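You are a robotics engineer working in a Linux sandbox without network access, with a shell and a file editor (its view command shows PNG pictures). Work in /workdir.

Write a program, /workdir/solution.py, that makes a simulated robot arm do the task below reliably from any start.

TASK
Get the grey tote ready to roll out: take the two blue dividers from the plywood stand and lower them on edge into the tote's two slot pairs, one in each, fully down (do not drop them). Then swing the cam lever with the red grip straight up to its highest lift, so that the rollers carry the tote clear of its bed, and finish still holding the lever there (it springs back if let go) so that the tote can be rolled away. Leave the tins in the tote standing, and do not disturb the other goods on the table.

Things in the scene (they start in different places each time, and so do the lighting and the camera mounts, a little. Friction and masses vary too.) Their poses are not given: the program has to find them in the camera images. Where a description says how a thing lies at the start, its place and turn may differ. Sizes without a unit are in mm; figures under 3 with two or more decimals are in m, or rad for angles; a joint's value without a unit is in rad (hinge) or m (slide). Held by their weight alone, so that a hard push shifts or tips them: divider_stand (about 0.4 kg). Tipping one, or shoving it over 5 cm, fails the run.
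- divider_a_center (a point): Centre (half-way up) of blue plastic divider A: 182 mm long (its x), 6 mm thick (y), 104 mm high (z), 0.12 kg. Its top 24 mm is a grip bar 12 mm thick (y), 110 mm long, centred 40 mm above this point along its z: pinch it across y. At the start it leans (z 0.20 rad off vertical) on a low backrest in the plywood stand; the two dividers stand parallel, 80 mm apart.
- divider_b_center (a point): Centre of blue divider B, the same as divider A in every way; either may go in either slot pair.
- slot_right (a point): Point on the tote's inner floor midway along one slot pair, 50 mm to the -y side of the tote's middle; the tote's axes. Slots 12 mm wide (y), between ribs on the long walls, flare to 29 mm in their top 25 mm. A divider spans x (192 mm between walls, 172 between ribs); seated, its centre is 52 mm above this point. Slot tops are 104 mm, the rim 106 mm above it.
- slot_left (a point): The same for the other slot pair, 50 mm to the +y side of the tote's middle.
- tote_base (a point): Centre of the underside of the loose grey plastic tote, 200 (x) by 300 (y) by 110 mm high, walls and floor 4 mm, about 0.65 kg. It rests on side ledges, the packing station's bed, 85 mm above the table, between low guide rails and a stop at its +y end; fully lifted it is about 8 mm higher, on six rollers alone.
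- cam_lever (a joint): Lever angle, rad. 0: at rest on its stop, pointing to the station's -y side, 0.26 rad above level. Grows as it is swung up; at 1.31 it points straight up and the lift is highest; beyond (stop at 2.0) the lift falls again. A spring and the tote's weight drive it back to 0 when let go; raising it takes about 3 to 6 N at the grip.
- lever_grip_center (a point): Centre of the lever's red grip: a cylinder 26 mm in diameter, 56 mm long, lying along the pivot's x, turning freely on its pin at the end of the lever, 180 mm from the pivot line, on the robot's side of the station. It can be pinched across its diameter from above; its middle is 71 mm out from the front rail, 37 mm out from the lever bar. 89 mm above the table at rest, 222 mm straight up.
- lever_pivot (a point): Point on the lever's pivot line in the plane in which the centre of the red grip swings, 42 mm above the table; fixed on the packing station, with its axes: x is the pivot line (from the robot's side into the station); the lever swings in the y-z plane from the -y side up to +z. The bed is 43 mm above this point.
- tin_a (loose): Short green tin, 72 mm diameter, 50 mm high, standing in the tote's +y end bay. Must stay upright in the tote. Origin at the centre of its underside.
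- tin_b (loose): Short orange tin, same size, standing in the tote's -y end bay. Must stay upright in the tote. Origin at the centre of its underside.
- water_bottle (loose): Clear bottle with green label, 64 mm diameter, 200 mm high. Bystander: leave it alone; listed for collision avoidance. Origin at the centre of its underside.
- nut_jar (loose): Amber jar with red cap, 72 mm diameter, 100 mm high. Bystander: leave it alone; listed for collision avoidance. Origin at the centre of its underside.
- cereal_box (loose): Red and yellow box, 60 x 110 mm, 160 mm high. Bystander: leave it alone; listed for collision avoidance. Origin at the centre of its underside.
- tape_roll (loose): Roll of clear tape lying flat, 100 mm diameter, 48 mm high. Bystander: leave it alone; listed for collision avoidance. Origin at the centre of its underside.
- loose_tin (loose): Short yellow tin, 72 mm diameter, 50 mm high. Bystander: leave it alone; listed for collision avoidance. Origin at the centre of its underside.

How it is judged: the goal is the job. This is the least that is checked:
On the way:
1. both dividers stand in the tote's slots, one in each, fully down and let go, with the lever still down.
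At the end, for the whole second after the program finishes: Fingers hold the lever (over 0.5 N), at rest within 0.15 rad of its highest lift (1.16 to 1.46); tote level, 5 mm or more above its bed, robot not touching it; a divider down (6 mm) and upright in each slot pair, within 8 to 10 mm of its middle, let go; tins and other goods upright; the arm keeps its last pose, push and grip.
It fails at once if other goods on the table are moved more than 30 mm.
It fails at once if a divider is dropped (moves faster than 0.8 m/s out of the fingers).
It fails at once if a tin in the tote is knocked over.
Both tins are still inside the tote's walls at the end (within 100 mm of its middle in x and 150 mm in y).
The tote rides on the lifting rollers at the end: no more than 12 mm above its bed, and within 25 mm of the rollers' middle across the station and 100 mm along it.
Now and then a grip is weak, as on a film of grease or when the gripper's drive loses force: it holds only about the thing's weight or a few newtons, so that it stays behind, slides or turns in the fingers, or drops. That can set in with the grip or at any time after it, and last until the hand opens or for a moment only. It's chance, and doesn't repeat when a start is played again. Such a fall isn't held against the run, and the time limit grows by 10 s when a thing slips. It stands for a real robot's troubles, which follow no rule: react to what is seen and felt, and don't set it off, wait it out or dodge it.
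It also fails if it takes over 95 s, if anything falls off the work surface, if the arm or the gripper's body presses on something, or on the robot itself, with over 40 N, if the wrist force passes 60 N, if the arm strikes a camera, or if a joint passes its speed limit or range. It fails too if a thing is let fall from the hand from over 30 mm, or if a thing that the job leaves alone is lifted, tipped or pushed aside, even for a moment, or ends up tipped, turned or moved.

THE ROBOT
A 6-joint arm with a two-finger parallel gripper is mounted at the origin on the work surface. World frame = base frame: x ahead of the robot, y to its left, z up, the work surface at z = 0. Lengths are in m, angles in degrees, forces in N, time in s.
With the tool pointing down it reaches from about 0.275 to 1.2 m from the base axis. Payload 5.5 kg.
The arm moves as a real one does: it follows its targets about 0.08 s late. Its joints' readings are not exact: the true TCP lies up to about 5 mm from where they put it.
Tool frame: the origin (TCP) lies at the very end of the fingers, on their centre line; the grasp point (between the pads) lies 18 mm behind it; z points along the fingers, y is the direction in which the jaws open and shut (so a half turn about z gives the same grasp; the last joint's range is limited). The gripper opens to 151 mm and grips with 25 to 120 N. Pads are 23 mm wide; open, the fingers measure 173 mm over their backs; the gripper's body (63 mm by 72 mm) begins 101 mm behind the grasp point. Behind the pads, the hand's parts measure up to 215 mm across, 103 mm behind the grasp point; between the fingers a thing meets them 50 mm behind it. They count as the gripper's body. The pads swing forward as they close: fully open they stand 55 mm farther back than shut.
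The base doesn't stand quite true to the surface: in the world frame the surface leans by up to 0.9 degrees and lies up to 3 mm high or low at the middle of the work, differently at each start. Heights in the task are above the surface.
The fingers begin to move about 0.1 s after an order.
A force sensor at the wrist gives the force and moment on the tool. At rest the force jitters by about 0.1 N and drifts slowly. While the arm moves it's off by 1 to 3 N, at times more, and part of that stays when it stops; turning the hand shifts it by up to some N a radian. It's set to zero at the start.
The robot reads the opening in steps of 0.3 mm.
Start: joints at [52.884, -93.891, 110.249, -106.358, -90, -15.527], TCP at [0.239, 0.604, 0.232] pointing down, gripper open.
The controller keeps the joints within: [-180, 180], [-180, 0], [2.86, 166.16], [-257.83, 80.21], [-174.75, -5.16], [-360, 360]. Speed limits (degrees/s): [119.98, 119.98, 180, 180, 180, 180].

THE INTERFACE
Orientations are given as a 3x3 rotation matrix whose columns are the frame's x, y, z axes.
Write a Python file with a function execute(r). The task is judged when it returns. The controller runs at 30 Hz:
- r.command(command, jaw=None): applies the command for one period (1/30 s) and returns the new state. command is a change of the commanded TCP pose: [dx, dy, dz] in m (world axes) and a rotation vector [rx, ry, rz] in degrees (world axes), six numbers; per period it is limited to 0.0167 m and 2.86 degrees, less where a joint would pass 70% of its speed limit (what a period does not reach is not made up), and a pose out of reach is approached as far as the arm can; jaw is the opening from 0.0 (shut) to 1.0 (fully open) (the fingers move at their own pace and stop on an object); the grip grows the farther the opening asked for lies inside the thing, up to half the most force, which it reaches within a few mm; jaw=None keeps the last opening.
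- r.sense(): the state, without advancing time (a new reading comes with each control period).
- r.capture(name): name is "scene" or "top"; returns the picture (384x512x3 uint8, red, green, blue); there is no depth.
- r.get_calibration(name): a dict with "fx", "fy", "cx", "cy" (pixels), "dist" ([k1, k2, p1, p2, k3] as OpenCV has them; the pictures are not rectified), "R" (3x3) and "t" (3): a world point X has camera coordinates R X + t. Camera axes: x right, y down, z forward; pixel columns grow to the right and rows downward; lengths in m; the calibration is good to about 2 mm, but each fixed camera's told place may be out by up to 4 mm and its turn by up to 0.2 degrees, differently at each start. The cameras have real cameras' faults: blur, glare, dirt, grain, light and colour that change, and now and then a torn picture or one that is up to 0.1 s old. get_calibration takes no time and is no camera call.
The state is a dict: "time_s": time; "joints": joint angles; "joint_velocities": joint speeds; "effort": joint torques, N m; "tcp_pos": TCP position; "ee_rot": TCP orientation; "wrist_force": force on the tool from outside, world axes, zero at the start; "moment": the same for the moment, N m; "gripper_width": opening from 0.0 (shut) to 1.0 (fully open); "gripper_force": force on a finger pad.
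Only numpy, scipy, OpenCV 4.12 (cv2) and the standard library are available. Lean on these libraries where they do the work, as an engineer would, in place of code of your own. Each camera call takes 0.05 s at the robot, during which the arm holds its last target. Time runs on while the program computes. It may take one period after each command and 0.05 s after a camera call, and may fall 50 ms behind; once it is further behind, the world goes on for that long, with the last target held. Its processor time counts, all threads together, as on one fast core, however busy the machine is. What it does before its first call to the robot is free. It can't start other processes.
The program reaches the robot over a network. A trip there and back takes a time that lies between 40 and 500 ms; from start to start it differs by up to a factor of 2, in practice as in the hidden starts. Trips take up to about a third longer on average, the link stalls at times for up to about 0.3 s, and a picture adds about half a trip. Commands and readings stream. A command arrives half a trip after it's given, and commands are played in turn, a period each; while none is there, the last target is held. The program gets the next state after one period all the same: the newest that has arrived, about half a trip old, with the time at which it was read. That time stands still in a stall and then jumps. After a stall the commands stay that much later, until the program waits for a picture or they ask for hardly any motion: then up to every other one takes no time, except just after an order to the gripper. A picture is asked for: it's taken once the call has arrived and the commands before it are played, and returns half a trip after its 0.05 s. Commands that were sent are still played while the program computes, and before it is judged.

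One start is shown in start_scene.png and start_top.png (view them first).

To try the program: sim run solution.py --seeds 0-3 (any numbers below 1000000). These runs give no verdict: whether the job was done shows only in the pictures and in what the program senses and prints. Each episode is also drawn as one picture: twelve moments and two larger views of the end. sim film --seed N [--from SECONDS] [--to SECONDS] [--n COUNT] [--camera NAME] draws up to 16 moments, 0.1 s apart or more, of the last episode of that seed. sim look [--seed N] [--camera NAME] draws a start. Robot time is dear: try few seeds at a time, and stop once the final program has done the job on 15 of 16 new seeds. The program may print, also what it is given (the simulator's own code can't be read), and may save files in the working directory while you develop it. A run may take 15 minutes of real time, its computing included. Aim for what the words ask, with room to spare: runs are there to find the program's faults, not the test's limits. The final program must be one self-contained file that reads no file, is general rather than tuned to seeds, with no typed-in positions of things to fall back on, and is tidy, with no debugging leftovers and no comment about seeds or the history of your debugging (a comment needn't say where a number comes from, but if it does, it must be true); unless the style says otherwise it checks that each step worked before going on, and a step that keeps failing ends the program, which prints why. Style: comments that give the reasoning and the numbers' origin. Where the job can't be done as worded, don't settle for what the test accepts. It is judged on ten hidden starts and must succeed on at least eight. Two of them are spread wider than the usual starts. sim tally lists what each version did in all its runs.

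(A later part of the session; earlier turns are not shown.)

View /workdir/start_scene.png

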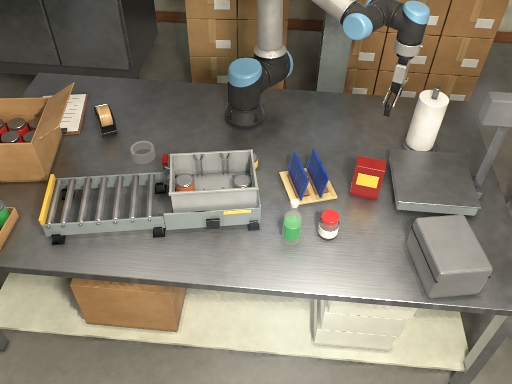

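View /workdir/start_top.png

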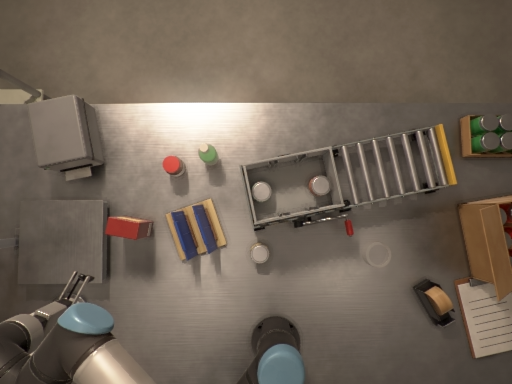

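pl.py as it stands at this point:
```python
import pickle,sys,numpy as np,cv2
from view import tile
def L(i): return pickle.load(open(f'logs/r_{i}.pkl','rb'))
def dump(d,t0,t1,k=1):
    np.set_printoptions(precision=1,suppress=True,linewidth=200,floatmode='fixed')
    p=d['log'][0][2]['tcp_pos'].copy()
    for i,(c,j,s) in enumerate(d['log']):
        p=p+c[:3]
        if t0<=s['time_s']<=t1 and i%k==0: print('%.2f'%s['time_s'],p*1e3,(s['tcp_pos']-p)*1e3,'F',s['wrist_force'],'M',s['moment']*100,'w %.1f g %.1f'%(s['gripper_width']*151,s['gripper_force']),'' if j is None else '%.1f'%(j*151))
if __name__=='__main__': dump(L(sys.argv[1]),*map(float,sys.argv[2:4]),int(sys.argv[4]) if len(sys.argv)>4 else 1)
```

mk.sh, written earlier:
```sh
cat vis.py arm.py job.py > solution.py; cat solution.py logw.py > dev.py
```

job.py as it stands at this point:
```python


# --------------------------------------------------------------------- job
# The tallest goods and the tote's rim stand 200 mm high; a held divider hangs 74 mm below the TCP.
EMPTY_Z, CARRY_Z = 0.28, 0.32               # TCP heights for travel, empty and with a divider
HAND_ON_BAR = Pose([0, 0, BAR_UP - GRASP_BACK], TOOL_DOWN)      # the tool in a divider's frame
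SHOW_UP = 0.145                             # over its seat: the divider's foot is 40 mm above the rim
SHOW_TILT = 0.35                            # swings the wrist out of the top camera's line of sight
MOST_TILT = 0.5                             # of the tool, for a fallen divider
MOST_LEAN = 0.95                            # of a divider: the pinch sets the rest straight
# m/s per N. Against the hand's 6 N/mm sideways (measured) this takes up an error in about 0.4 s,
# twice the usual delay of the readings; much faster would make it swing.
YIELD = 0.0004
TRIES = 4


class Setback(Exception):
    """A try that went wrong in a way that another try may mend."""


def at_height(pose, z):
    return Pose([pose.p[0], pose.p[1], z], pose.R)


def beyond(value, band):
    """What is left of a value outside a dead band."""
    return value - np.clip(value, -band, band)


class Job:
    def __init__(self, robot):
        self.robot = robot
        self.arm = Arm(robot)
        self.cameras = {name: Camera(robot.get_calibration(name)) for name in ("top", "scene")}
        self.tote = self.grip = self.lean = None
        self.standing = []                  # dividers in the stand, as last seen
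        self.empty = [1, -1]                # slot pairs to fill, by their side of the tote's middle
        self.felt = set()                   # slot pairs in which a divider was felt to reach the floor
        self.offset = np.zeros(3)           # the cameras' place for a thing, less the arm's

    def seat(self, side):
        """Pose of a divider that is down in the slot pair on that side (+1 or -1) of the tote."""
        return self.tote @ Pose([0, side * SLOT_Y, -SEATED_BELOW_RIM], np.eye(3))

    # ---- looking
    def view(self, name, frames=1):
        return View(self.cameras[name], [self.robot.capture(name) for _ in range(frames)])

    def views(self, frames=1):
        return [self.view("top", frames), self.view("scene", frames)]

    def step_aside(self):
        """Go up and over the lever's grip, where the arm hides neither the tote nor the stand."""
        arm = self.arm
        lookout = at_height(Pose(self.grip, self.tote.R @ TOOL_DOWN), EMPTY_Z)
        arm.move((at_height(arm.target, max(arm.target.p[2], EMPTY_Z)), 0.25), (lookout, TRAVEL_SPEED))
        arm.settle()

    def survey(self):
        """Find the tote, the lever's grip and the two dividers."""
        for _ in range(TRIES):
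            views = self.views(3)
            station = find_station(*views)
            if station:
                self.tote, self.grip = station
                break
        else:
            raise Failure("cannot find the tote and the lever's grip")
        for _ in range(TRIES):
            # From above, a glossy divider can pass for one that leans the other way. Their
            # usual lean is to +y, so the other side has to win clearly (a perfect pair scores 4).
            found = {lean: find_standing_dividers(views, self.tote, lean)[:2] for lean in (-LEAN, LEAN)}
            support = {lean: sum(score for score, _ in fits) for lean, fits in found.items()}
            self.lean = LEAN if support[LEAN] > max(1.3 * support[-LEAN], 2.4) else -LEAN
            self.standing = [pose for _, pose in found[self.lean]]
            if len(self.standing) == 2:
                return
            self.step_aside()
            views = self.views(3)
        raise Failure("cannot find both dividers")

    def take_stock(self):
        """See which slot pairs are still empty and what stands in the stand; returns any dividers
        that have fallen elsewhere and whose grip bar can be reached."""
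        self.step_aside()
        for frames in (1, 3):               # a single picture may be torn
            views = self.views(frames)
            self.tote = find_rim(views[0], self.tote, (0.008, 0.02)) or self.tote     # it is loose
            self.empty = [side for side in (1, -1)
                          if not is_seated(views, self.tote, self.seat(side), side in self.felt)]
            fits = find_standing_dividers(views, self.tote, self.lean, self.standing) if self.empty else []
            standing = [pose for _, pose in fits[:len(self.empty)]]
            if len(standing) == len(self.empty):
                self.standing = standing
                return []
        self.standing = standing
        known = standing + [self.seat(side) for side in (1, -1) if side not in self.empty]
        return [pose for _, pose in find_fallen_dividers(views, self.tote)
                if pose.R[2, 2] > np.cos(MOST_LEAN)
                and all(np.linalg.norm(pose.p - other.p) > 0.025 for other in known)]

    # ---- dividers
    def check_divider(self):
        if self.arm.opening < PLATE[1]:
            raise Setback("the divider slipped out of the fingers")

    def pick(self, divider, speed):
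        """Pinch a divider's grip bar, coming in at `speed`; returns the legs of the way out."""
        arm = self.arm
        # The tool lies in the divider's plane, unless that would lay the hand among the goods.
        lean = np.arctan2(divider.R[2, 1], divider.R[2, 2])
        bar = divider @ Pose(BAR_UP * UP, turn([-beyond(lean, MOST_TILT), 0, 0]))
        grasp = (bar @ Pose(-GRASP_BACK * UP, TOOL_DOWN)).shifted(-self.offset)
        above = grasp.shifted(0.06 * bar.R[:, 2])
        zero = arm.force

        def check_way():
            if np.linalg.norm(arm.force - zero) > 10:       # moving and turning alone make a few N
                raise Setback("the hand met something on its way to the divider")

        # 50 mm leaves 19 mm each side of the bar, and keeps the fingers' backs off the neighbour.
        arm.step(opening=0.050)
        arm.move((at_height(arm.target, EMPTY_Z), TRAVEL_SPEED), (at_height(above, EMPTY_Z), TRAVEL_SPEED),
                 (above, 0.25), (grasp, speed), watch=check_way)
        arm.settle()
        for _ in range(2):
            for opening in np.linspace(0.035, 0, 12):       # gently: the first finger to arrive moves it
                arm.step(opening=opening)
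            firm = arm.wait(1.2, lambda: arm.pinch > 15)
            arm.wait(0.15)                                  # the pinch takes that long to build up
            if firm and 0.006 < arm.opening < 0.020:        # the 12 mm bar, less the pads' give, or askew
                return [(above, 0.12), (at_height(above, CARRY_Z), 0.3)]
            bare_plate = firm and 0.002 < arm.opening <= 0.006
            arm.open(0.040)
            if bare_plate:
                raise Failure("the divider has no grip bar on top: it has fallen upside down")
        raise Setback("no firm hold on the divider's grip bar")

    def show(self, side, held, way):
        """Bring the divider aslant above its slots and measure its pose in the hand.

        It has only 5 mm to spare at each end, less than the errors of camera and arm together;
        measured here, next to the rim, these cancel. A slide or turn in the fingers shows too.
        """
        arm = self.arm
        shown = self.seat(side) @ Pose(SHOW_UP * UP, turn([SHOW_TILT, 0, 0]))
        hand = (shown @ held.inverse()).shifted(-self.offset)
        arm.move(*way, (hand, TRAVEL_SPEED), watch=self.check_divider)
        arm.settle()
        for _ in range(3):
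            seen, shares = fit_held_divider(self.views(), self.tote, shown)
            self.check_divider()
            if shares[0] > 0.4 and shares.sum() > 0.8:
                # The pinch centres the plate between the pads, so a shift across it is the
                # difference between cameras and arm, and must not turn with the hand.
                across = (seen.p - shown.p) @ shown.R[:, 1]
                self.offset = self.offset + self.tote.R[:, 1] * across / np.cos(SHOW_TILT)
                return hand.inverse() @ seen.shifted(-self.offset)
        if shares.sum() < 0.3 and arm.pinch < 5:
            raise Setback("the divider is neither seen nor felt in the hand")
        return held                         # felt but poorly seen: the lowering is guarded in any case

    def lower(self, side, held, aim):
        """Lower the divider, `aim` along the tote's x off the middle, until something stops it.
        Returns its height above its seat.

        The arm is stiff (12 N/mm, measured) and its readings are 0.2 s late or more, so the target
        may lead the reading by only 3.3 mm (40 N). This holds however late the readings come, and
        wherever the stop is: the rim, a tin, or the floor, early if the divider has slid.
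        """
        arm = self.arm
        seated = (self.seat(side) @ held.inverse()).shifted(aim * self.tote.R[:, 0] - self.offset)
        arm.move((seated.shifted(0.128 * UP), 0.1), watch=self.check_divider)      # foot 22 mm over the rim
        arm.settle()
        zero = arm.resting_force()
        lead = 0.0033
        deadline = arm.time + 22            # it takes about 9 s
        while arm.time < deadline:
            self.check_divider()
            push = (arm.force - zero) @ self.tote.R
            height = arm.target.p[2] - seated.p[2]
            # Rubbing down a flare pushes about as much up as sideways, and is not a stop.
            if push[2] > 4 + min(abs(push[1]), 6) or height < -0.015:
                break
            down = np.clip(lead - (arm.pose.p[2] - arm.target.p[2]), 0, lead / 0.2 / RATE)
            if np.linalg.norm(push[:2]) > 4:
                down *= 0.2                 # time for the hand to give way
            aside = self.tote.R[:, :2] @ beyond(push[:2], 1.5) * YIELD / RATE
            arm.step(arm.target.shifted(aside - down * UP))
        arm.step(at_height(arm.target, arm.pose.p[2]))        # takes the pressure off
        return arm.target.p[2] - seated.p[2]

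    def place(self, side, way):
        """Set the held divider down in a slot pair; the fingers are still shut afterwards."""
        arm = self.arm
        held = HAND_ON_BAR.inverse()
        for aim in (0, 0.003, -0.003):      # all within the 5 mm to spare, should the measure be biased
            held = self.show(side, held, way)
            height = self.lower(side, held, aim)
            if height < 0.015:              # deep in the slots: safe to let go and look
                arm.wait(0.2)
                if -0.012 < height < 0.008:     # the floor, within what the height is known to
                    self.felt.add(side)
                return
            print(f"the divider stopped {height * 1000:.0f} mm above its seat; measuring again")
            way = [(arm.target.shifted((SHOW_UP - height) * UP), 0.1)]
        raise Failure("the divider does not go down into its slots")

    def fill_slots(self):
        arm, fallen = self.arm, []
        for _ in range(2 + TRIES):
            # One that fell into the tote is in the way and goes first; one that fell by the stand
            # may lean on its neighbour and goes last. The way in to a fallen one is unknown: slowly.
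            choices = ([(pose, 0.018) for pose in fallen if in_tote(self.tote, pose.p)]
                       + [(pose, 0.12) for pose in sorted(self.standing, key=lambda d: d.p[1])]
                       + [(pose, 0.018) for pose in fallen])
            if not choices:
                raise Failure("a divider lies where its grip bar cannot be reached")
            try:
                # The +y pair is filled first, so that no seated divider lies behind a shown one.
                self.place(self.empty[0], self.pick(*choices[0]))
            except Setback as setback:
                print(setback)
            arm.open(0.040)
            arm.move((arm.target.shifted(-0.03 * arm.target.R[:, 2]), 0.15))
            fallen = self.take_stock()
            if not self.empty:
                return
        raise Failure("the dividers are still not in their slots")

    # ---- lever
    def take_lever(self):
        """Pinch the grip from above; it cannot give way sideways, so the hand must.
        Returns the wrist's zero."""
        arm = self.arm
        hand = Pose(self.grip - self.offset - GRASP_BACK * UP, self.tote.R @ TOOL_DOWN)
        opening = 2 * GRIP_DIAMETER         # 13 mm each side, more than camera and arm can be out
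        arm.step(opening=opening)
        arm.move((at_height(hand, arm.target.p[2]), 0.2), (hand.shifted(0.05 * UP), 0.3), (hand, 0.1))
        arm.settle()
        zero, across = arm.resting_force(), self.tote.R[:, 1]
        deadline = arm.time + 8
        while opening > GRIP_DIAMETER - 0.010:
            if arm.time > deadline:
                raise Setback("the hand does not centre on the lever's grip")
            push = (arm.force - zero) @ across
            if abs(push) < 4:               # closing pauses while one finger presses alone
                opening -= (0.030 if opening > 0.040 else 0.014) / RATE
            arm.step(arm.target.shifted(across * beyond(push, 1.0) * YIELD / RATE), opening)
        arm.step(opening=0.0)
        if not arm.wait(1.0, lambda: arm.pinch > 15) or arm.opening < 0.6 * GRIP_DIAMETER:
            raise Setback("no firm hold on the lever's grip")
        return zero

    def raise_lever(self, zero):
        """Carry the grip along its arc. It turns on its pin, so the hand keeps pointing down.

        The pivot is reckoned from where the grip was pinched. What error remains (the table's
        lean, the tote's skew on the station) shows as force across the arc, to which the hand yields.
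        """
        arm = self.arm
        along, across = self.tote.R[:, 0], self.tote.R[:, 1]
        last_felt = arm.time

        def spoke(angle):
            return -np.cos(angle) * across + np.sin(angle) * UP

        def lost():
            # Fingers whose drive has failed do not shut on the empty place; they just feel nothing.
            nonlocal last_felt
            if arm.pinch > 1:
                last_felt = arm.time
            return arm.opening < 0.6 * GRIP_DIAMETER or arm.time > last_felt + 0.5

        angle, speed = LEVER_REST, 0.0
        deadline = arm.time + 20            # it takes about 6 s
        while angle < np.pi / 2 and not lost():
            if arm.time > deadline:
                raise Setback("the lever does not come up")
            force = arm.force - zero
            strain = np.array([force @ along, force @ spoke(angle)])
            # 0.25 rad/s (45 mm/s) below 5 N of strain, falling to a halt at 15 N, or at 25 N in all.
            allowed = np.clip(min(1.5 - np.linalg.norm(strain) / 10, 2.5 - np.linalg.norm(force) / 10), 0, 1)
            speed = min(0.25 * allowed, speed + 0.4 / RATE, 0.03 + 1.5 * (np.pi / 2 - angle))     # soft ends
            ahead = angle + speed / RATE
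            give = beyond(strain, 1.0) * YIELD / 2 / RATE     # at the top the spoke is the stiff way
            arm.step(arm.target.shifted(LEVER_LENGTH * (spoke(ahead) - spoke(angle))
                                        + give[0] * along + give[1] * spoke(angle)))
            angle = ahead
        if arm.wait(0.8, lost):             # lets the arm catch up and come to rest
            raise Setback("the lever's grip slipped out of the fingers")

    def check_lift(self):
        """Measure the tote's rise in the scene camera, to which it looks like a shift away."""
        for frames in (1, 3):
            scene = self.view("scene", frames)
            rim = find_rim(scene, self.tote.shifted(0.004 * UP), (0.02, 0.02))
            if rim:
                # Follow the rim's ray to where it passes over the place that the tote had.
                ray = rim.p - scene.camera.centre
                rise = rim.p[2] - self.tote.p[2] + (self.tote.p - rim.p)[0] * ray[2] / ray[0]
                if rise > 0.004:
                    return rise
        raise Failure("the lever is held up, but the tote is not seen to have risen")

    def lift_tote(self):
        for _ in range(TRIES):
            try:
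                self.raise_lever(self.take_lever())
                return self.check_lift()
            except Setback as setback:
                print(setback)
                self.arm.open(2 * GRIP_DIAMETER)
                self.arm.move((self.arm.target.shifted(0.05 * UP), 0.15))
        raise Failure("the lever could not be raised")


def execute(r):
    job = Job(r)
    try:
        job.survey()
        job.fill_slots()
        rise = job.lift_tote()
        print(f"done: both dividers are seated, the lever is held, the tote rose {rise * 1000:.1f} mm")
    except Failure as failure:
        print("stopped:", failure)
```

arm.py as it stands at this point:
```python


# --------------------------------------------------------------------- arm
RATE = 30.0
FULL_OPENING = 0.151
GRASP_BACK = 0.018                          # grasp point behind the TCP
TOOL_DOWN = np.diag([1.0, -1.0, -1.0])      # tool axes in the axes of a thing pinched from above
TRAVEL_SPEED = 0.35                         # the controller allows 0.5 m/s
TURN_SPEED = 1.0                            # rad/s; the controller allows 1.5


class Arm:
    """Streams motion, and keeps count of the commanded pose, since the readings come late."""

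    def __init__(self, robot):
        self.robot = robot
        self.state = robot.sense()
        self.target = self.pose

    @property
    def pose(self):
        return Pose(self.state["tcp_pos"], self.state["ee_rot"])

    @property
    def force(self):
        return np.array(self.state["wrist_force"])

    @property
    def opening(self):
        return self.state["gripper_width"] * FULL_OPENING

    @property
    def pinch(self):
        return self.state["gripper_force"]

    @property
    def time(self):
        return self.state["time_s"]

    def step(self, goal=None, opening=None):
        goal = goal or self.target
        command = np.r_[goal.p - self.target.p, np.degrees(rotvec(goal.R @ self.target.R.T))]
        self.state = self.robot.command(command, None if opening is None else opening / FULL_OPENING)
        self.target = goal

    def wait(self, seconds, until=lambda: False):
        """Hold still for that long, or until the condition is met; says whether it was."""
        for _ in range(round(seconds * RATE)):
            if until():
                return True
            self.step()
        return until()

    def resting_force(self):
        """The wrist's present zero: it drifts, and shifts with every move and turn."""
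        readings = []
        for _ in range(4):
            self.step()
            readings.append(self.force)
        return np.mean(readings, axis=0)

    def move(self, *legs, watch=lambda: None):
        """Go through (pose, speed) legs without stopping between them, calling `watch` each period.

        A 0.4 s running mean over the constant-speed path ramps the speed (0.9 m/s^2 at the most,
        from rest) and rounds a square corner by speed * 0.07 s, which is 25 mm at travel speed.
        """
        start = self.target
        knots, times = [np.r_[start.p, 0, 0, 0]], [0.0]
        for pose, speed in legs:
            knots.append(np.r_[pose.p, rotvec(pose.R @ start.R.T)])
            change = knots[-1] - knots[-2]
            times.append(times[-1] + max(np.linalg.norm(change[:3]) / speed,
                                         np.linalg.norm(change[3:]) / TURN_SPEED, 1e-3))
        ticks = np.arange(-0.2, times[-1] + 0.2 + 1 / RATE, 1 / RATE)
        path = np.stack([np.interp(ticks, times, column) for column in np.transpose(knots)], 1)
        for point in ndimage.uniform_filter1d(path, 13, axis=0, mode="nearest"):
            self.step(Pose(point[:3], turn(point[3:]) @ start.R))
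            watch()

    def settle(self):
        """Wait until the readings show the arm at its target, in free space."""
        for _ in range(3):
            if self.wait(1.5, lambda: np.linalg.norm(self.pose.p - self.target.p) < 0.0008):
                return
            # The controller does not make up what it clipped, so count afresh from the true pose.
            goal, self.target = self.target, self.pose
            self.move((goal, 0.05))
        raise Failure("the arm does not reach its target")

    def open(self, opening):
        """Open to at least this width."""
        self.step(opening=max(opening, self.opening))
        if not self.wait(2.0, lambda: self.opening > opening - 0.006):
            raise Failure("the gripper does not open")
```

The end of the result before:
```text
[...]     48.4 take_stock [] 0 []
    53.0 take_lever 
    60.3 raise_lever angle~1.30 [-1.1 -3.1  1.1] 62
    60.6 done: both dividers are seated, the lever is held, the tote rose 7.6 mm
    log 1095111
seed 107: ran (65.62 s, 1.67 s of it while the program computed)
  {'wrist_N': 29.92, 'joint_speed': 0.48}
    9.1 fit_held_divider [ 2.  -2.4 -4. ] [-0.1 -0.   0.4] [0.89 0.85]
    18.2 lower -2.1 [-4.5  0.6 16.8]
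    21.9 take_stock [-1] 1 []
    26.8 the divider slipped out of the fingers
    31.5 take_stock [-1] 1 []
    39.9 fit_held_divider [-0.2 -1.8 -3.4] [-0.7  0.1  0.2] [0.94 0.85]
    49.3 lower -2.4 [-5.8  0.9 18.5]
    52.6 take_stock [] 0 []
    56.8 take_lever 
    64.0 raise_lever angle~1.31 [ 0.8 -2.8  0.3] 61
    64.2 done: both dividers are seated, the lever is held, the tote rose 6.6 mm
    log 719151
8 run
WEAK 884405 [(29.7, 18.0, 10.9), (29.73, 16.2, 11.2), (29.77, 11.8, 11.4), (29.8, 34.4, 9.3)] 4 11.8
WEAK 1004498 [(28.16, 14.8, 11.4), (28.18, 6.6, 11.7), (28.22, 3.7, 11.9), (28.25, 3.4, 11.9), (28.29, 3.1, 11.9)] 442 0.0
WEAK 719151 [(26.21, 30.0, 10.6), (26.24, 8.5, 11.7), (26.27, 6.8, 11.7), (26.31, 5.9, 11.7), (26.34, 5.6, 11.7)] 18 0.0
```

```bash
cd /workdir; python3 pl.py 1004498 27.8 29 | cut -c1-125; python3 pl.py 1004498 36.9 38.6 2 | cut -c1-125;  python3 pl.py 719151 25.8 27 | cut -c1-125; python3 pl.py 884405 29.5 30 | cut -c1-125; sim film --seed 105 --from 27.8 --to 29.4 --n 8 --camera scene
```

```text
27.82 [459.7 429.3  89.1] [ 0.1 -0.1  0.0] F [ 0.8 -3.1  3.8] M [-74.8  -0.5  -1.7] w 16.6 g 1.7 
27.85 [459.7 429.3  89.1] [ 0.2 -0.2  0.2] F [ 1.1 -1.2  1.6] M [22.8 -3.5  1.4] w 13.2 g 0.4 
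27.88 [459.7 429.3  89.1] [ 0.3 -0.0  0.4] F [ 0.3 -3.3 12.8] M [-208.9    5.5    8.9] w 10.9 g 28.3 
27.92 [459.7 429.3  89.1] [0.6 0.0 0.8] F [ 0.7 -3.3 11.5] M [-179.9    7.8   12.2] w 8.8 g 60.4 
27.96 [459.7 429.3  89.1] [0.7 0.1 0.8] F [-0.3 -3.2 11.9] M [-182.6   35.6    6.7] w 8.8 g 60.6 
27.98 [459.7 429.3  89.1] [0.7 0.1 0.8] F [-0.2 -3.2 11.6] M [-181.8   36.6    6.3] w 8.8 g 60.6 
28.02 [459.7 429.3  89.1] [0.7 0.1 0.8] F [-0.3 -3.3 11.7] M [-181.5   36.0    6.9] w 8.8 g 60.6 
28.05 [459.7 429.3  89.1] [0.7 0.1 0.8] F [-0.4 -3.3 11.7] M [-180.5   35.9    6.9] w 8.8 g 60.6 
28.08 [459.7 429.4  89.4] [ 0.8 -0.0  0.5] F [ 0.9 -3.3  9.8] M [-155.9  -17.1   17.5] w 8.8 g 61.1 
28.12 [459.7 429.5  90.0] [ 0.8 -0.1 -0.1] F [ 0.8 -3.2 10.1] M [-160.6  -17.0   17.6] w 8.8 g 61.1 
28.16 [459.6 429.7  90.9] [ 0.6 -0.3 -1.2] F [ 1.0 -0.8  1.4] M [ 21.8 -14.5   4.5] w 11.4 g 14.8 
28.18 [459.6 429.9  92.1] [ 0.5 -0.6 -2.6] F [ 0.9 -1.4  0.3] M [15.2 -9.6  4.4] w 11.7 g 6.6 
28.22 [459.5 430.2  93.7] [ 0.3 -0.8 -4.2] F [ 0.7 -1.0 -0.4] M [32.1 -1.6  3.1] w 11.9 g 3.7 
28.25 [459.5 430.5  95.5] [ 0.2 -1.2 -5.8] F [ 0.6 -1.0 -0.8] M [34.3  9.2  0.8] w 11.9 g 3.4 
28.29 [459.4 430.9  97.6] [ 0.2 -1.5 -7.3] F [ 0.6 -1.1 -0.6] M [35.5 10.4  0.8] w 11.9 g 3.1 
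28.32 [459.3 431.4 100.0] [ 0.2 -1.8 -9.0] F [ 0.7 -0.9 -0.5] M [36.0 11.2  1.8] w 11.9 g 3.0 
28.35 [459.2 431.9 102.7] [  0.3  -2.2 -10.6] F [ 0.9 -0.9 -0.6] M [37.6 12.4  0.9] w 11.9 g 2.9 
28.38 [459.0 432.5 105.7] [  0.3  -2.5 -12.1] F [ 0.7 -0.5 -1.1] M [40.3 12.0  0.8] w 11.9 g 2.8 
28.43 [458.9 433.1 109.1] [  0.4  -2.7 -13.2] F [ 0.9 -0.5 -0.9] M [45.9 13.3  0.8] w 11.9 g 2.6 
28.44 [458.8 433.8 112.7] [  0.5  -3.1 -15.8] F [ 1.1 -0.5 -0.6] M [47.5 12.6 -0.6] w 11.9 g 2.5 
28.49 [458.6 434.6 116.6] [  0.5  -3.2 -16.1] F [ 0.9 -0.3 -0.8] M [52.8 14.2 -0.5] w 11.9 g 2.2 
28.52 [458.4 435.3 120.5] [  0.6  -3.5 -18.0] F [ 1.1 -0.3 -1.1] M [55.7 14.2  0.4] w 11.9 g 2.0 
28.55 [458.3 436.1 124.5] [  0.6  -3.7 -18.9] F [ 0.8 -0.2 -1.3] M [58.1 15.4  0.9] w 11.9 g 2.1 
28.58 [458.1 436.8 128.9] [  0.6  -3.8 -20.0] F [-0.0  0.1 -1.1] M [61.1 16.0  0.6] w 11.7 g 2.8 
28.62 [458.0 437.4 133.7] [  0.6  -3.5 -20.4] F [ 0.4 -0.0 -0.5] M [64.6 17.2  0.6] w 11.7 g 3.0 
28.64 [457.9 438.0 139.0] [  0.6  -3.7 -23.8] F [-0.3 -0.3 -0.7] M [65.4 16.7 -0.9] w 11.7 g 2.9 
28.68 [457.8 438.5 144.8] [  0.6  -3.3 -24.7] F [-0.2 -0.9 -0.8] M [63.3 15.3 -2.4] w 2.3 g 0.0 
28.72 [457.8 438.5 144.8] [  0.5  -2.6 -20.6] F [ 0.2 -0.7 -0.9] M [64.7 14.4 -1.9] w 0.3 g 0.0 40.0
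28.75 [457.8 438.5 144.8] [  0.3  -1.9 -16.2] F [-0.2 -0.3 -1.4] M [65.1 16.1 -1.4] w 0.0 g 0.0 
28.77 [457.8 438.5 144.8] [  0.2  -1.4 -12.6] F [ 0.4 -0.2 -1.0] M [65.7 17.2 -0.9] w 0.0 g 0.0 
28.82 [457.8 438.5 144.8] [ 0.0 -0.7 -6.4] F [ 0.0 -0.3  1.9] M [56.0 25.0 -4.1] w 0.0 g 0.0 
28.85 [457.8 438.5 144.8] [ 0.4 -0.1 -2.5] F [0.2 0.3 3.8] M [59.3 10.8  0.2] w 0.0 g 0.0 
28.88 [457.8 438.5 144.8] [ 0.6  0.3 -0.5] F [0.5 0.2 2.1] M [60.6 11.5 -0.6] w 0.0 g 0.0 
28.92 [457.8 438.5 144.8] [0.5 0.3 0.2] F [ 0.6 -0.2  0.7] M [60.1 15.1 -0.9] w 3.9 g 0.0 
28.95 [457.8 438.5 144.8] [0.4 0.3 0.4] F [ 0.4 -0.5  0.1] M [60.2 17.4 -0.6] w 9.1 g 0.0 
28.98 [457.8 438.5 144.8] [0.2 0.2 0.3] F [ 0.8 -0.3 -0.2] M [61.0 17.6 -2.0] w 14.3 g 0.0 
36.94 [459.7 434.1  91.9] [-0.5  1.7  9.5] F [ 0.3 -0.6 -1.2] M [59.5 15.5 -1.3] w 50.1 g 0.0 
37.00 [459.8 433.8  90.3] [-0.4  1.2  6.9] F [ 0.9 -0.3 -0.4] M [59.7 15.3 -1.4] w 50.1 g 0.0 
37.08 [459.8 433.8  90.0] [-0.3  0.6  3.3] F [ 0.6 -0.4 -0.3] M [60.7 14.7 -1.4] w 50.1 g 0.0 
37.15 [459.8 433.8  90.0] [-0.2  0.1  0.9] F [ 0.5 -0.5 -0.4] M [60.5 15.7 -1.3] w 50.1 g 0.0 
37.22 [459.8 433.8  90.0] [-0.1 -0.1  0.0] F [ 0.8 -0.1 -0.2] M [60.3 15.0 -1.1] w 50.1 g 0.0 35.0
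37.27 [459.8 433.8  90.0] [-0.1 -0.1 -0.1] F [ 0.7 -0.3 -0.1] M [60.2 14.8 -1.5] w 50.1 g 0.0 28.6
37.34 [459.8 433.8  90.0] [-0.0 -0.0 -0.0] F [ 0.6 -0.6  0.1] M [59.8 14.3 -1.1] w 50.1 g 0.0 22.3
37.41 [459.8 433.8  90.0] [-0.0 -0.0 -0.0] F [ 0.7 -0.4 -0.1] M [60.7 14.8 -0.6] w 46.2 g 0.0 15.9
37.48 [459.8 433.8  90.0] [-0.0  0.0 -0.0] F [ 0.8 -0.3 -0.1] M [60.6 13.9 -1.2] w 35.8 g 0.0 9.5
37.54 [459.8 433.8  90.0] [-0.0  0.0 -0.0] F [ 0.6 -0.4 -0.1] M [60.5 14.6 -1.5] w 24.9 g 0.0 3.2
37.60 [459.8 433.8  90.0] [ 0.0 -0.1  0.0] F [ 1.0 -2.9  2.6] M [-82.5   2.4  -1.5] w 17.1 g 2.1 
37.67 [459.8 433.8  90.0] [ 0.3 -0.0  0.4] F [ 0.8 -3.3 12.5] M [-192.4    5.4    8.0] w 10.9 g 28.1 
37.74 [459.8 433.8  90.0] [0.7 0.1 0.8] F [-0.6 -3.5 11.9] M [-187.0   46.6    3.2] w 8.8 g 60.7 
37.81 [459.8 433.8  90.0] [0.7 0.1 0.8] F [ 2.3 -4.9 10.3] M [-213.5  -60.2   26.7] w 8.6 g 61.1 
37.88 [459.8 433.8  90.3] [ 0.8 -0.0  0.5] F [ 0.9 -3.6 10.6] M [-169.0  -11.7   16.5] w 8.6 g 61.3 
37.95 [459.7 434.1  91.8] [ 0.7 -0.3 -1.2] F [ 2.2 -2.0  4.7] M [-60.1 -52.8  13.4] w 10.1 g 34.7 
37.99 [459.6 434.6  94.5] [ 0.7 -0.8 -4.0] F [ 2.0 -2.1  3.9] M [-55.3 -48.8  13.0] w 10.4 g 32.1 
38.08 [459.4 435.4  98.4] [ 0.3 -1.5 -7.3] F [ 0.7 -1.2 -1.8] M [35.4 10.9  3.2] w 10.4 g 31.7 
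38.14 [459.2 436.3 103.6] [  0.2  -2.2 -10.7] F [ 0.3 -1.1 -2.4] M [40.3 16.7  2.2] w 10.4 g 31.5 
38.22 [459.0 437.5 109.9] [  0.3  -2.7 -13.3] F [ 0.7 -0.9 -2.2] M [41.9 15.1  1.4] w 10.4 g 31.2 
38.27 [458.7 438.9 117.5] [  0.4  -3.4 -16.9] F [ 0.2 -1.1 -2.5] M [43.7 13.0  1.8] w 10.4 g 31.0 
38.34 [458.4 440.4 125.3] [  0.5  -3.7 -19.1] F [ 0.4 -1.2 -2.3] M [46.4 15.5  0.6] w 10.4 g 30.6 
38.40 [458.1 441.7 134.6] [  0.5  -3.9 -22.3] F [ 0.4 -0.8 -2.2] M [48.2 15.5  1.7] w 10.4 g 30.3 
38.48 [457.9 442.8 145.7] [  0.5  -3.3 -24.8] F [ 0.5 -1.0 -1.5] M [52.5 13.9  1.0] w 10.4 g 30.0 
38.53 [457.7 443.7 158.7] [  0.4  -3.0 -30.4] F [ 1.0 -0.6 -1.6] M [64.8 14.7  0.2] w 10.4 g 29.8 
38.60 [457.6 444.3 173.6] [  0.2  -2.4 -35.4] F [ 0.7 -0.5 -1.7] M [74.6 17.5 -0.7] w 10.4 g 29.8 
25.81 [447.7 356.3  84.5] [-0.0  0.0 -0.0] F [ 0.4 -0.0 -0.1] M [54.9 28.0  1.1] w 30.3 g 0.0 6.4
25.84 [447.7 356.3  84.5] [ 0.0 -0.0 -0.0] F [0.1 0.1 0.1] M [55.0 27.4  0.5] w 24.9 g 0.0 3.2
25.88 [447.7 356.3  84.5] [ 0.0  0.0 -0.0] F [ 0.3  0.2 -0.1] M [55.7 27.9  0.6] w 20.2 g 0.0 0.0
25.91 [447.7 356.3  84.5] [-0.0 -0.0 -0.0] F [ 0.2 -0.0 -0.1] M [55.8 28.3 -0.1] w 16.6 g 0.0 
25.93 [447.7 356.3  84.5] [-0.0  0.0 -0.0] F [0.1 0.4 0.1] M [61.9 28.4  0.9] w 13.7 g 0.0 
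25.98 [447.7 356.3  84.5] [0.1 0.0 0.1] F [-0.6 -0.9  5.9] M [-36.4  62.4 -13.9] w 10.6 g 27.6 
26.00 [447.7 356.3  84.5] [0.3 0.1 0.3] F [-2.7  0.2  9.4] M [-22.7 112.7 -21.8] w 9.1 g 60.3 
26.04 [447.7 356.3  84.5] [0.4 0.2 0.4] F [-1.3 -0.0  6.3] M [ -4.1  69.5 -11.0] w 9.1 g 60.1 
26.07 [447.7 356.3  84.5] [0.4 0.2 0.4] F [-1.1 -0.2  6.4] M [ -3.1  67.3 -11.1] w 9.1 g 60.1 
26.11 [447.7 356.3  84.5] [0.4 0.2 0.4] F [-0.9 -0.0  6.3] M [ -3.2  67.2 -10.2] w 9.1 g 60.1 
26.14 [447.7 356.3  84.5] [0.4 0.2 0.4] F [0.2 0.2 4.6] M [27.8 20.8  8.1] w 9.1 g 60.1 
26.18 [447.6 356.3  84.8] [0.4 0.1 0.1] F [-0.2  0.1  5.1] M [18.9 31.2  5.7] w 9.1 g 60.1 
26.21 [447.6 356.4  85.4] [ 0.4 -0.0 -0.5] F [ 0.8 -0.6 -0.4] M [27.1 11.9  7.3] w 10.6 g 30.0 
26.24 [447.5 356.6  86.3] [ 0.3 -0.3 -1.6] F [ 1.0 -0.4 -0.7] M [26.6  1.8  8.8] w 11.7 g 8.5 
26.27 [447.4 356.8  87.5] [ 0.4 -0.5 -2.9] F [ 1.2 -0.5 -0.0] M [30.4 -4.6  9.9] w 11.7 g 6.8 
26.31 [447.3 357.1  89.0] [ 0.4 -0.8 -4.3] F [ 1.0 -0.6 -0.7] M [27.9  6.3  7.3] w 11.7 g 5.9 
26.34 [447.1 357.4  90.9] [ 0.4 -1.1 -5.9] F [ 0.5 -0.7 -0.7] M [27.5 14.5  5.5] w 11.7 g 5.6 
26.38 [446.9 357.8  93.0] [ 0.5 -1.4 -7.5] F [ 0.6 -0.6 -1.0] M [27.3 16.1  4.7] w 11.7 g 5.5 
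26.40 [446.7 358.2  95.4] [ 0.6 -1.8 -9.3] F [ 0.7 -0.8 -0.8] M [27.7 16.5  4.6] w 11.7 g 5.4 
26.44 [446.5 358.7  98.1] [  0.7  -2.0 -10.6] F [ 0.1 -0.5 -1.1] M [27.1 16.2  4.0] w 11.7 g 5.1 
26.48 [446.3 359.2 101.1] [  0.9  -2.3 -12.1] F [ 0.4 -0.7 -0.8] M [29.2 17.9  4.0] w 11.7 g 4.9 
26.51 [446.0 359.8 104.4] [  1.0  -2.6 -13.7] F [ 0.7 -0.4 -1.0] M [33.3 18.4  3.5] w 11.7 g 4.7 
26.52 [445.7 360.5 108.1] [  1.2  -3.0 -16.3] F [ 0.6 -0.5 -1.0] M [34.2 19.1  3.6] w 11.7 g 4.5 
26.57 [445.4 361.2 112.0] [  1.3  -3.2 -17.4] F [ 0.9 -0.6 -0.8] M [40.1 21.4  3.9] w 11.7 g 4.2 
26.61 [445.0 361.9 115.9] [  1.3  -3.3 -18.0] F [ 0.3 -0.1 -0.6] M [45.8 24.0  4.0] w 11.7 g 3.8 
26.64 [444.7 362.6 119.8] [  1.4  -3.5 -18.9] F [ 0.4  0.2 -0.3] M [49.7 25.9  2.5] w 11.7 g 3.5 
26.68 [444.4 363.2 124.2] [  1.5  -3.5 -20.0] F [ 0.2 -0.3 -0.7] M [54.1 27.0  2.5] w 11.7 g 4.8 
26.70 [444.1 363.8 129.1] [  1.5  -3.6 -22.2] F [ 0.2 -0.1 -0.8] M [57.0 29.5  1.7] w 11.4 g 5.2 
26.74 [443.9 364.3 134.4] [  1.4  -3.3 -22.8] F [-0.4 -0.3 -0.4] M [54.2 28.3 -1.2] w 10.9 g 4.1 
26.77 [443.6 364.8 140.2] [  1.3  -3.1 -24.7] F [-0.1 -0.0 -0.4] M [57.5 27.8 -0.6] w 2.6 g 0.0 
26.81 [443.6 364.8 140.2] [  1.0  -2.4 -20.6] F [ 0.4  0.2 -0.6] M [59.2 29.0  0.3] w 0.3 g 0.0 40.0
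26.84 [443.6 364.8 140.2] [  0.7  -1.8 -16.2] F [ 0.1  0.2 -0.7] M [58.4 28.5 -1.0] w 0.0 g 0.0 
26.88 [443.6 364.8 140.2] [  0.4  -1.2 -11.3] F [ 0.3  0.1 -0.9] M [59.7 29.2 -0.6] w 0.0 g 0.0 
26.91 [443.6 364.8 140.2] [ 0.2 -0.6 -6.4] F [0.2 0.2 2.1] M [50.1 35.4 -3.0] w 0.0 g 0.0 
26.94 [443.6 364.8 140.2] [ 0.5 -0.1 -2.5] F [0.6 0.7 3.7] M [52.4 20.4  0.9] w 0.0 g 0.0 
26.98 [443.6 364.8 140.2] [ 0.6  0.3 -0.5] F [0.7 0.2 2.3] M [53.8 20.9  1.0] w 0.0 g 0.0 
29.50 [650.4 -41.5 307.1] [-25.4  60.8   1.6] F [-0.1 -0.7 -1.4] M [-104.4    1.5   -0.7] w 8.3 g 60.5 
29.52 [652.3 -46.0 306.9] [-25.0  60.1   1.6] F [ 0.6 -1.2 -2.0] M [-116.5   -1.9   -2.3] w 8.3 g 60.5 
29.57 [653.8 -49.6 306.8] [-20.3  48.7   1.2] F [ 0.3 -1.3 -1.6] M [-129.9   -3.4   -2.8] w 8.3 g 60.5 
29.59 [655.0 -52.4 306.8] [-18.7  44.7   1.1] F [ 1.0 -1.1 -0.9] M [-137.6   -5.7   -3.5] w 8.3 g 60.5 
29.62 [655.8 -54.4 306.7] [-16.0  38.1   0.9] F [ 0.7 -1.3 -1.2] M [-142.8   -6.0   -4.3] w 8.3 g 60.3 
29.65 [656.3 -55.5 306.7] [-14.0  33.4   0.7] F [ 1.1 -1.4 -1.7] M [-146.2   -6.3   -4.6] w 8.3 g 60.3 
29.70 [656.4 -55.9 306.7] [-9.9 23.5  0.4] F [ 0.9 -1.5 -1.7] M [-147.6   -2.8   -3.9] w 10.9 g 18.0 
29.73 [656.4 -55.9 306.7] [-8.1 19.1  0.2] F [ 0.5 -1.7 -1.6] M [-151.5   -4.0   -4.1] w 11.2 g 16.2 
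29.77 [656.4 -55.9 306.7] [-5.4 12.7  0.0] F [ 0.7 -2.0 -1.6] M [-151.4   -2.1   -3.3] w 11.4 g 11.8 
29.80 [656.4 -55.9 306.7] [-3.7  8.6 -0.1] F [ 1.1 -1.3 -1.9] M [-144.3  -15.5   -8.2] w 9.3 g 34.4 
29.83 [656.4 -55.9 306.7] [-2.4  5.3 -0.2] F [ 0.6 -1.1 -1.9] M [-152.3   -4.6   -4.5] w 7.0 g 65.9 
29.85 [656.4 -55.9 306.7] [-1.8  4.0 -0.2] F [ 0.9 -1.3 -2.1] M [-156.3   -2.8   -4.4] w 7.0 g 65.9 
29.90 [656.4 -55.9 306.7] [-0.7  1.2 -0.3] F [ 1.0 -1.4 -1.7] M [-155.3   -2.6   -3.8] w 7.0 g 65.9 
29.93 [656.4 -55.9 306.7] [-0.3  0.3 -0.3] F [ 0.4 -1.2 -1.8] M [-146.8    0.3   -2.6] w 7.0 g 65.9 
picture: /workdir/pics/part_1_105.png
```

```bash
cd /workdir; python3 - <<'E'
s=open('job.py').read()
def rp(a,b,n=1):
    global s
    assert s.count(a)>=1,a
    s=s.replace(a,b)
i=s.index("        for _ in range(2):\n            for opening in np.linspace"); j=s.index("    def show(")
s=s[:i]+'''        for _ in range(3):
            for opening in np.linspace(0.035, 0, 12):       # gently: the first finger to arrive moves it
                arm.step(opening=opening)
            firm = arm.wait(1.2, lambda: arm.pinch > FIRM)
            arm.wait(0.15)                                  # the pads take that long to settle
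            # The pads give by 3 mm, so the 12 mm bar reads 9 (more if askew) and the plate reads 3.
            if firm and 0.002 < arm.opening <= 0.006:
                arm.open(0.040)
                raise Failure("the divider has no grip bar on top: it has fallen upside down")
            if firm and 0.006 < arm.opening < 0.020:
                if arm.move((above, 0.12), stop=lambda: arm.pinch < FIRM):
                    return
                print("the grip went weak; setting the divider back")
                self.check_divider()
                arm.creep(grasp)
            arm.open(0.040)
            arm.move((grasp, 0.03), watch=check_way)
        raise Setback("no firm hold on the divider's grip bar")

'''+s[j:]
rp('''"""Pinch a divider's grip bar, coming in at `speed`; returns the legs of the way out."""''','''"""Pinch a divider's grip bar, coming in at `speed`, and draw the divider out of its place."""''')
rp("def place(self, side, way):","def place(self, side):")
rp("        held = HAND_ON_BAR.inverse()\n","        held = HAND_ON_BAR.inverse()\n        way_up = (at_height(arm.target, CARRY_Z), 0.3)\n")
rp("held, way)","held, way_up)"); rp("arm.move(*way, (hand","arm.move(way_up, (hand")
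rp("way = [(arm.target.shifted((SHOW_UP - height) * UP), 0.1)]","way_up = (arm.target.shifted((SHOW_UP - height) * UP), 0.1)")
rp('''                # The +y pair is filled first, so that no seated divider lies behind a shown one.
                self.place(self.empty[0], self.pick(*choices[0]))''','''                self.pick(*choices[0])
                self.place(self.empty[0])   # +y first: then no seated divider lies behind a shown one''')
i=s.index("        Returns its height above its seat.\n"); j=s.index("        arm = self.arm",i)
s=s[:i]+'        Returns its height above its seat."""\n'+s[j:]
rp("        lead = 0.0033\n","")
rp("down = np.clip(lead - (arm.pose.p[2] - arm.target.p[2]), 0, lead / 0.2 / RATE)","down = arm.safe_step(-UP)")
rp("TRIES = 4\n","FIRM = 45                                   # N; a sound pinch is 60, half the gripper's most\nTRIES = 4\n")
rp("if not arm.wait(1.0, lambda: arm.pinch > 15) or","if not arm.wait(1.0, lambda: arm.pinch > FIRM) or")
rp('''                raise Setback("the lever does not come up")
''','''                raise Setback("the lever does not come up")
            if arm.pinch < FIRM and angle < LEVER_REST + 0.1:     # still low enough to let go softly
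                raise Setback("the grip on the lever went weak")
''')
open('job.py','w').write(s)
s=open('arm.py').read()
rp("def move(self, *legs, watch=lambda: None):","def move(self, *legs, watch=lambda: None, stop=lambda: False):")
rp('''calling `watch` each period.
''','''calling `watch` each period.
        Returns False if it was cut short because `stop` came true.
''')
rp("            watch()\n",'''            watch()
            if stop():
                return False
        return True

    def safe_step(self, direction):
        """How far the target may advance this period, when a hard stop may come at any moment.

        The arm is stiff (12 N/mm, measured) and its readings are 0.2 s late or more. A target that
        leads the reading by 3.3 mm at most keeps the force to about 40 N, however late they come.
        """
        lead = (self.target.p - self.pose.p) @ direction
        return np.clip(0.0033 - lead, 0, 0.0033 / 0.2 / RATE)

    def creep(self, goal):
        """Feel the way straight to the goal's place, stopping short at 5 N."""
        self.wait(0.3)                      # for the readings to catch up
        zero, deadline = self.resting_force(), self.time + 6
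        while np.linalg.norm(self.force - zero) < 5 and self.time < deadline:
            left = np.linalg.norm(goal.p - self.target.p)
            if left < 1e-4:
                break
            direction = (goal.p - self.target.p) / left
            self.step(self.target.shifted(direction * min(left, self.safe_step(direction))))
''')
open('arm.py','w').write(s)
E
sh mk.sh; cat > fake.py <<'E'

# ---- dev only: fake a weak reading during the first lift; spring the lever once mid-arc
_cmd=_P.command
def command(s,c,jaw=None):
    if not hasattr(s,'n'): s.n=-1; s.m=-1; s.weak=False
    last=s.log[-1][2] if s.log else None
    if s.n<0 and last and last['gripper_force']>45: s.n=0
    if s.n>=0: s.n+=1
    if s.n==[10,20][int(abs(s.cal['top']['t'][0])*1e7)%2]: s.weak=True; _b.print('FAKE',s.n)
    if jaw and jaw>.2: s.weak=False
    if s.m<0 and last and last['gripper_force']>45 and last['gripper_width']>.13: s.m=0
    if s.m>=0: s.m+=1
    if s.m==80: jaw=.3; _b.print('LET GO',last['tcp_pos'])
    if s.m==92: jaw=0.
    st=dict(_cmd(s,c,jaw))
    if s.weak: st['gripper_force']*=.4
    return st
_P.command=command
E
cat dev.py fake.py > devd.py; sim run devd.py --seeds 42,43 | sed 's/peaks.*: {/{/' | cut -c1-150
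```

```text
seed 42: ran (62.03 s, 0.75 s of it while the program computed)
  {'wrist_N': 30.08, 'joint_speed': 0.47}
  printed:
    5.6 the grip went weak; setting the divider back
    FAKE 10
    11.2 fit_held_divider [1.2 0.5 1.4] [-0.4  0.3 -0.2] [0.98 0.8 ]
    21.6 lower 2.0 [-3.6 -0.1 15.4]
    25.4 take_stock [-1] 1 []
    33.6 fit_held_divider [ 0.8 -1.6 -0.7] [-0.8  0.5 -0.1] [0.93 0.84]
    44.9 lower 0.1 [-3.  -0.2 13. ]
    48.2 take_stock [] 0 []
    53.0 take_lever 
    LET GO [ 0.4798 -0.243   0.1463]
    60.3 raise_lever angle~1.30 [ 2.  -3.1  1.7] 63
    60.6 done: both dividers are seated, the lever is held, the tote rose 7.6 mm
    log 551948
seed 43: ran (69.08 s, 1.23 s of it while the program computed)
  {'wrist_N': 26.36, 'joint_speed': 0.43}
  printed:
    FAKE 20
    6.7 the grip went weak; setting the divider back
    15.4 fit_held_divider [2.2 2.7 2.2] [-0.3 -0.2  0.2] [0.9  0.84]
    27.1 lower 3.4 [-1.1  0.   5. ]
    30.9 take_stock [-1] 1 []
    39.9 fit_held_divider [ 1.2 -2.1  2.5] [-1.1 -0.4  0.5] [0.89 0.84]
    51.9 lower 3.0 [-3.4 -0.2 10. ]
    55.4 take_stock [] 0 []
    60.1 take_lever 
    LET GO [ 0.4585 -0.2901  0.1419]
    67.4 raise_lever angle~1.31 [-1.1 -3.4  1. ] 61
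    67.6 done: both dividers are seated, the lever is held, the tote rose 7.4 mm
    log 789365
seed 42 drawn, picture: /workdir/pics/film_68_42.png
seed 43 drawn, picture: /workdir/pics/film_68_43.png
2 run
```

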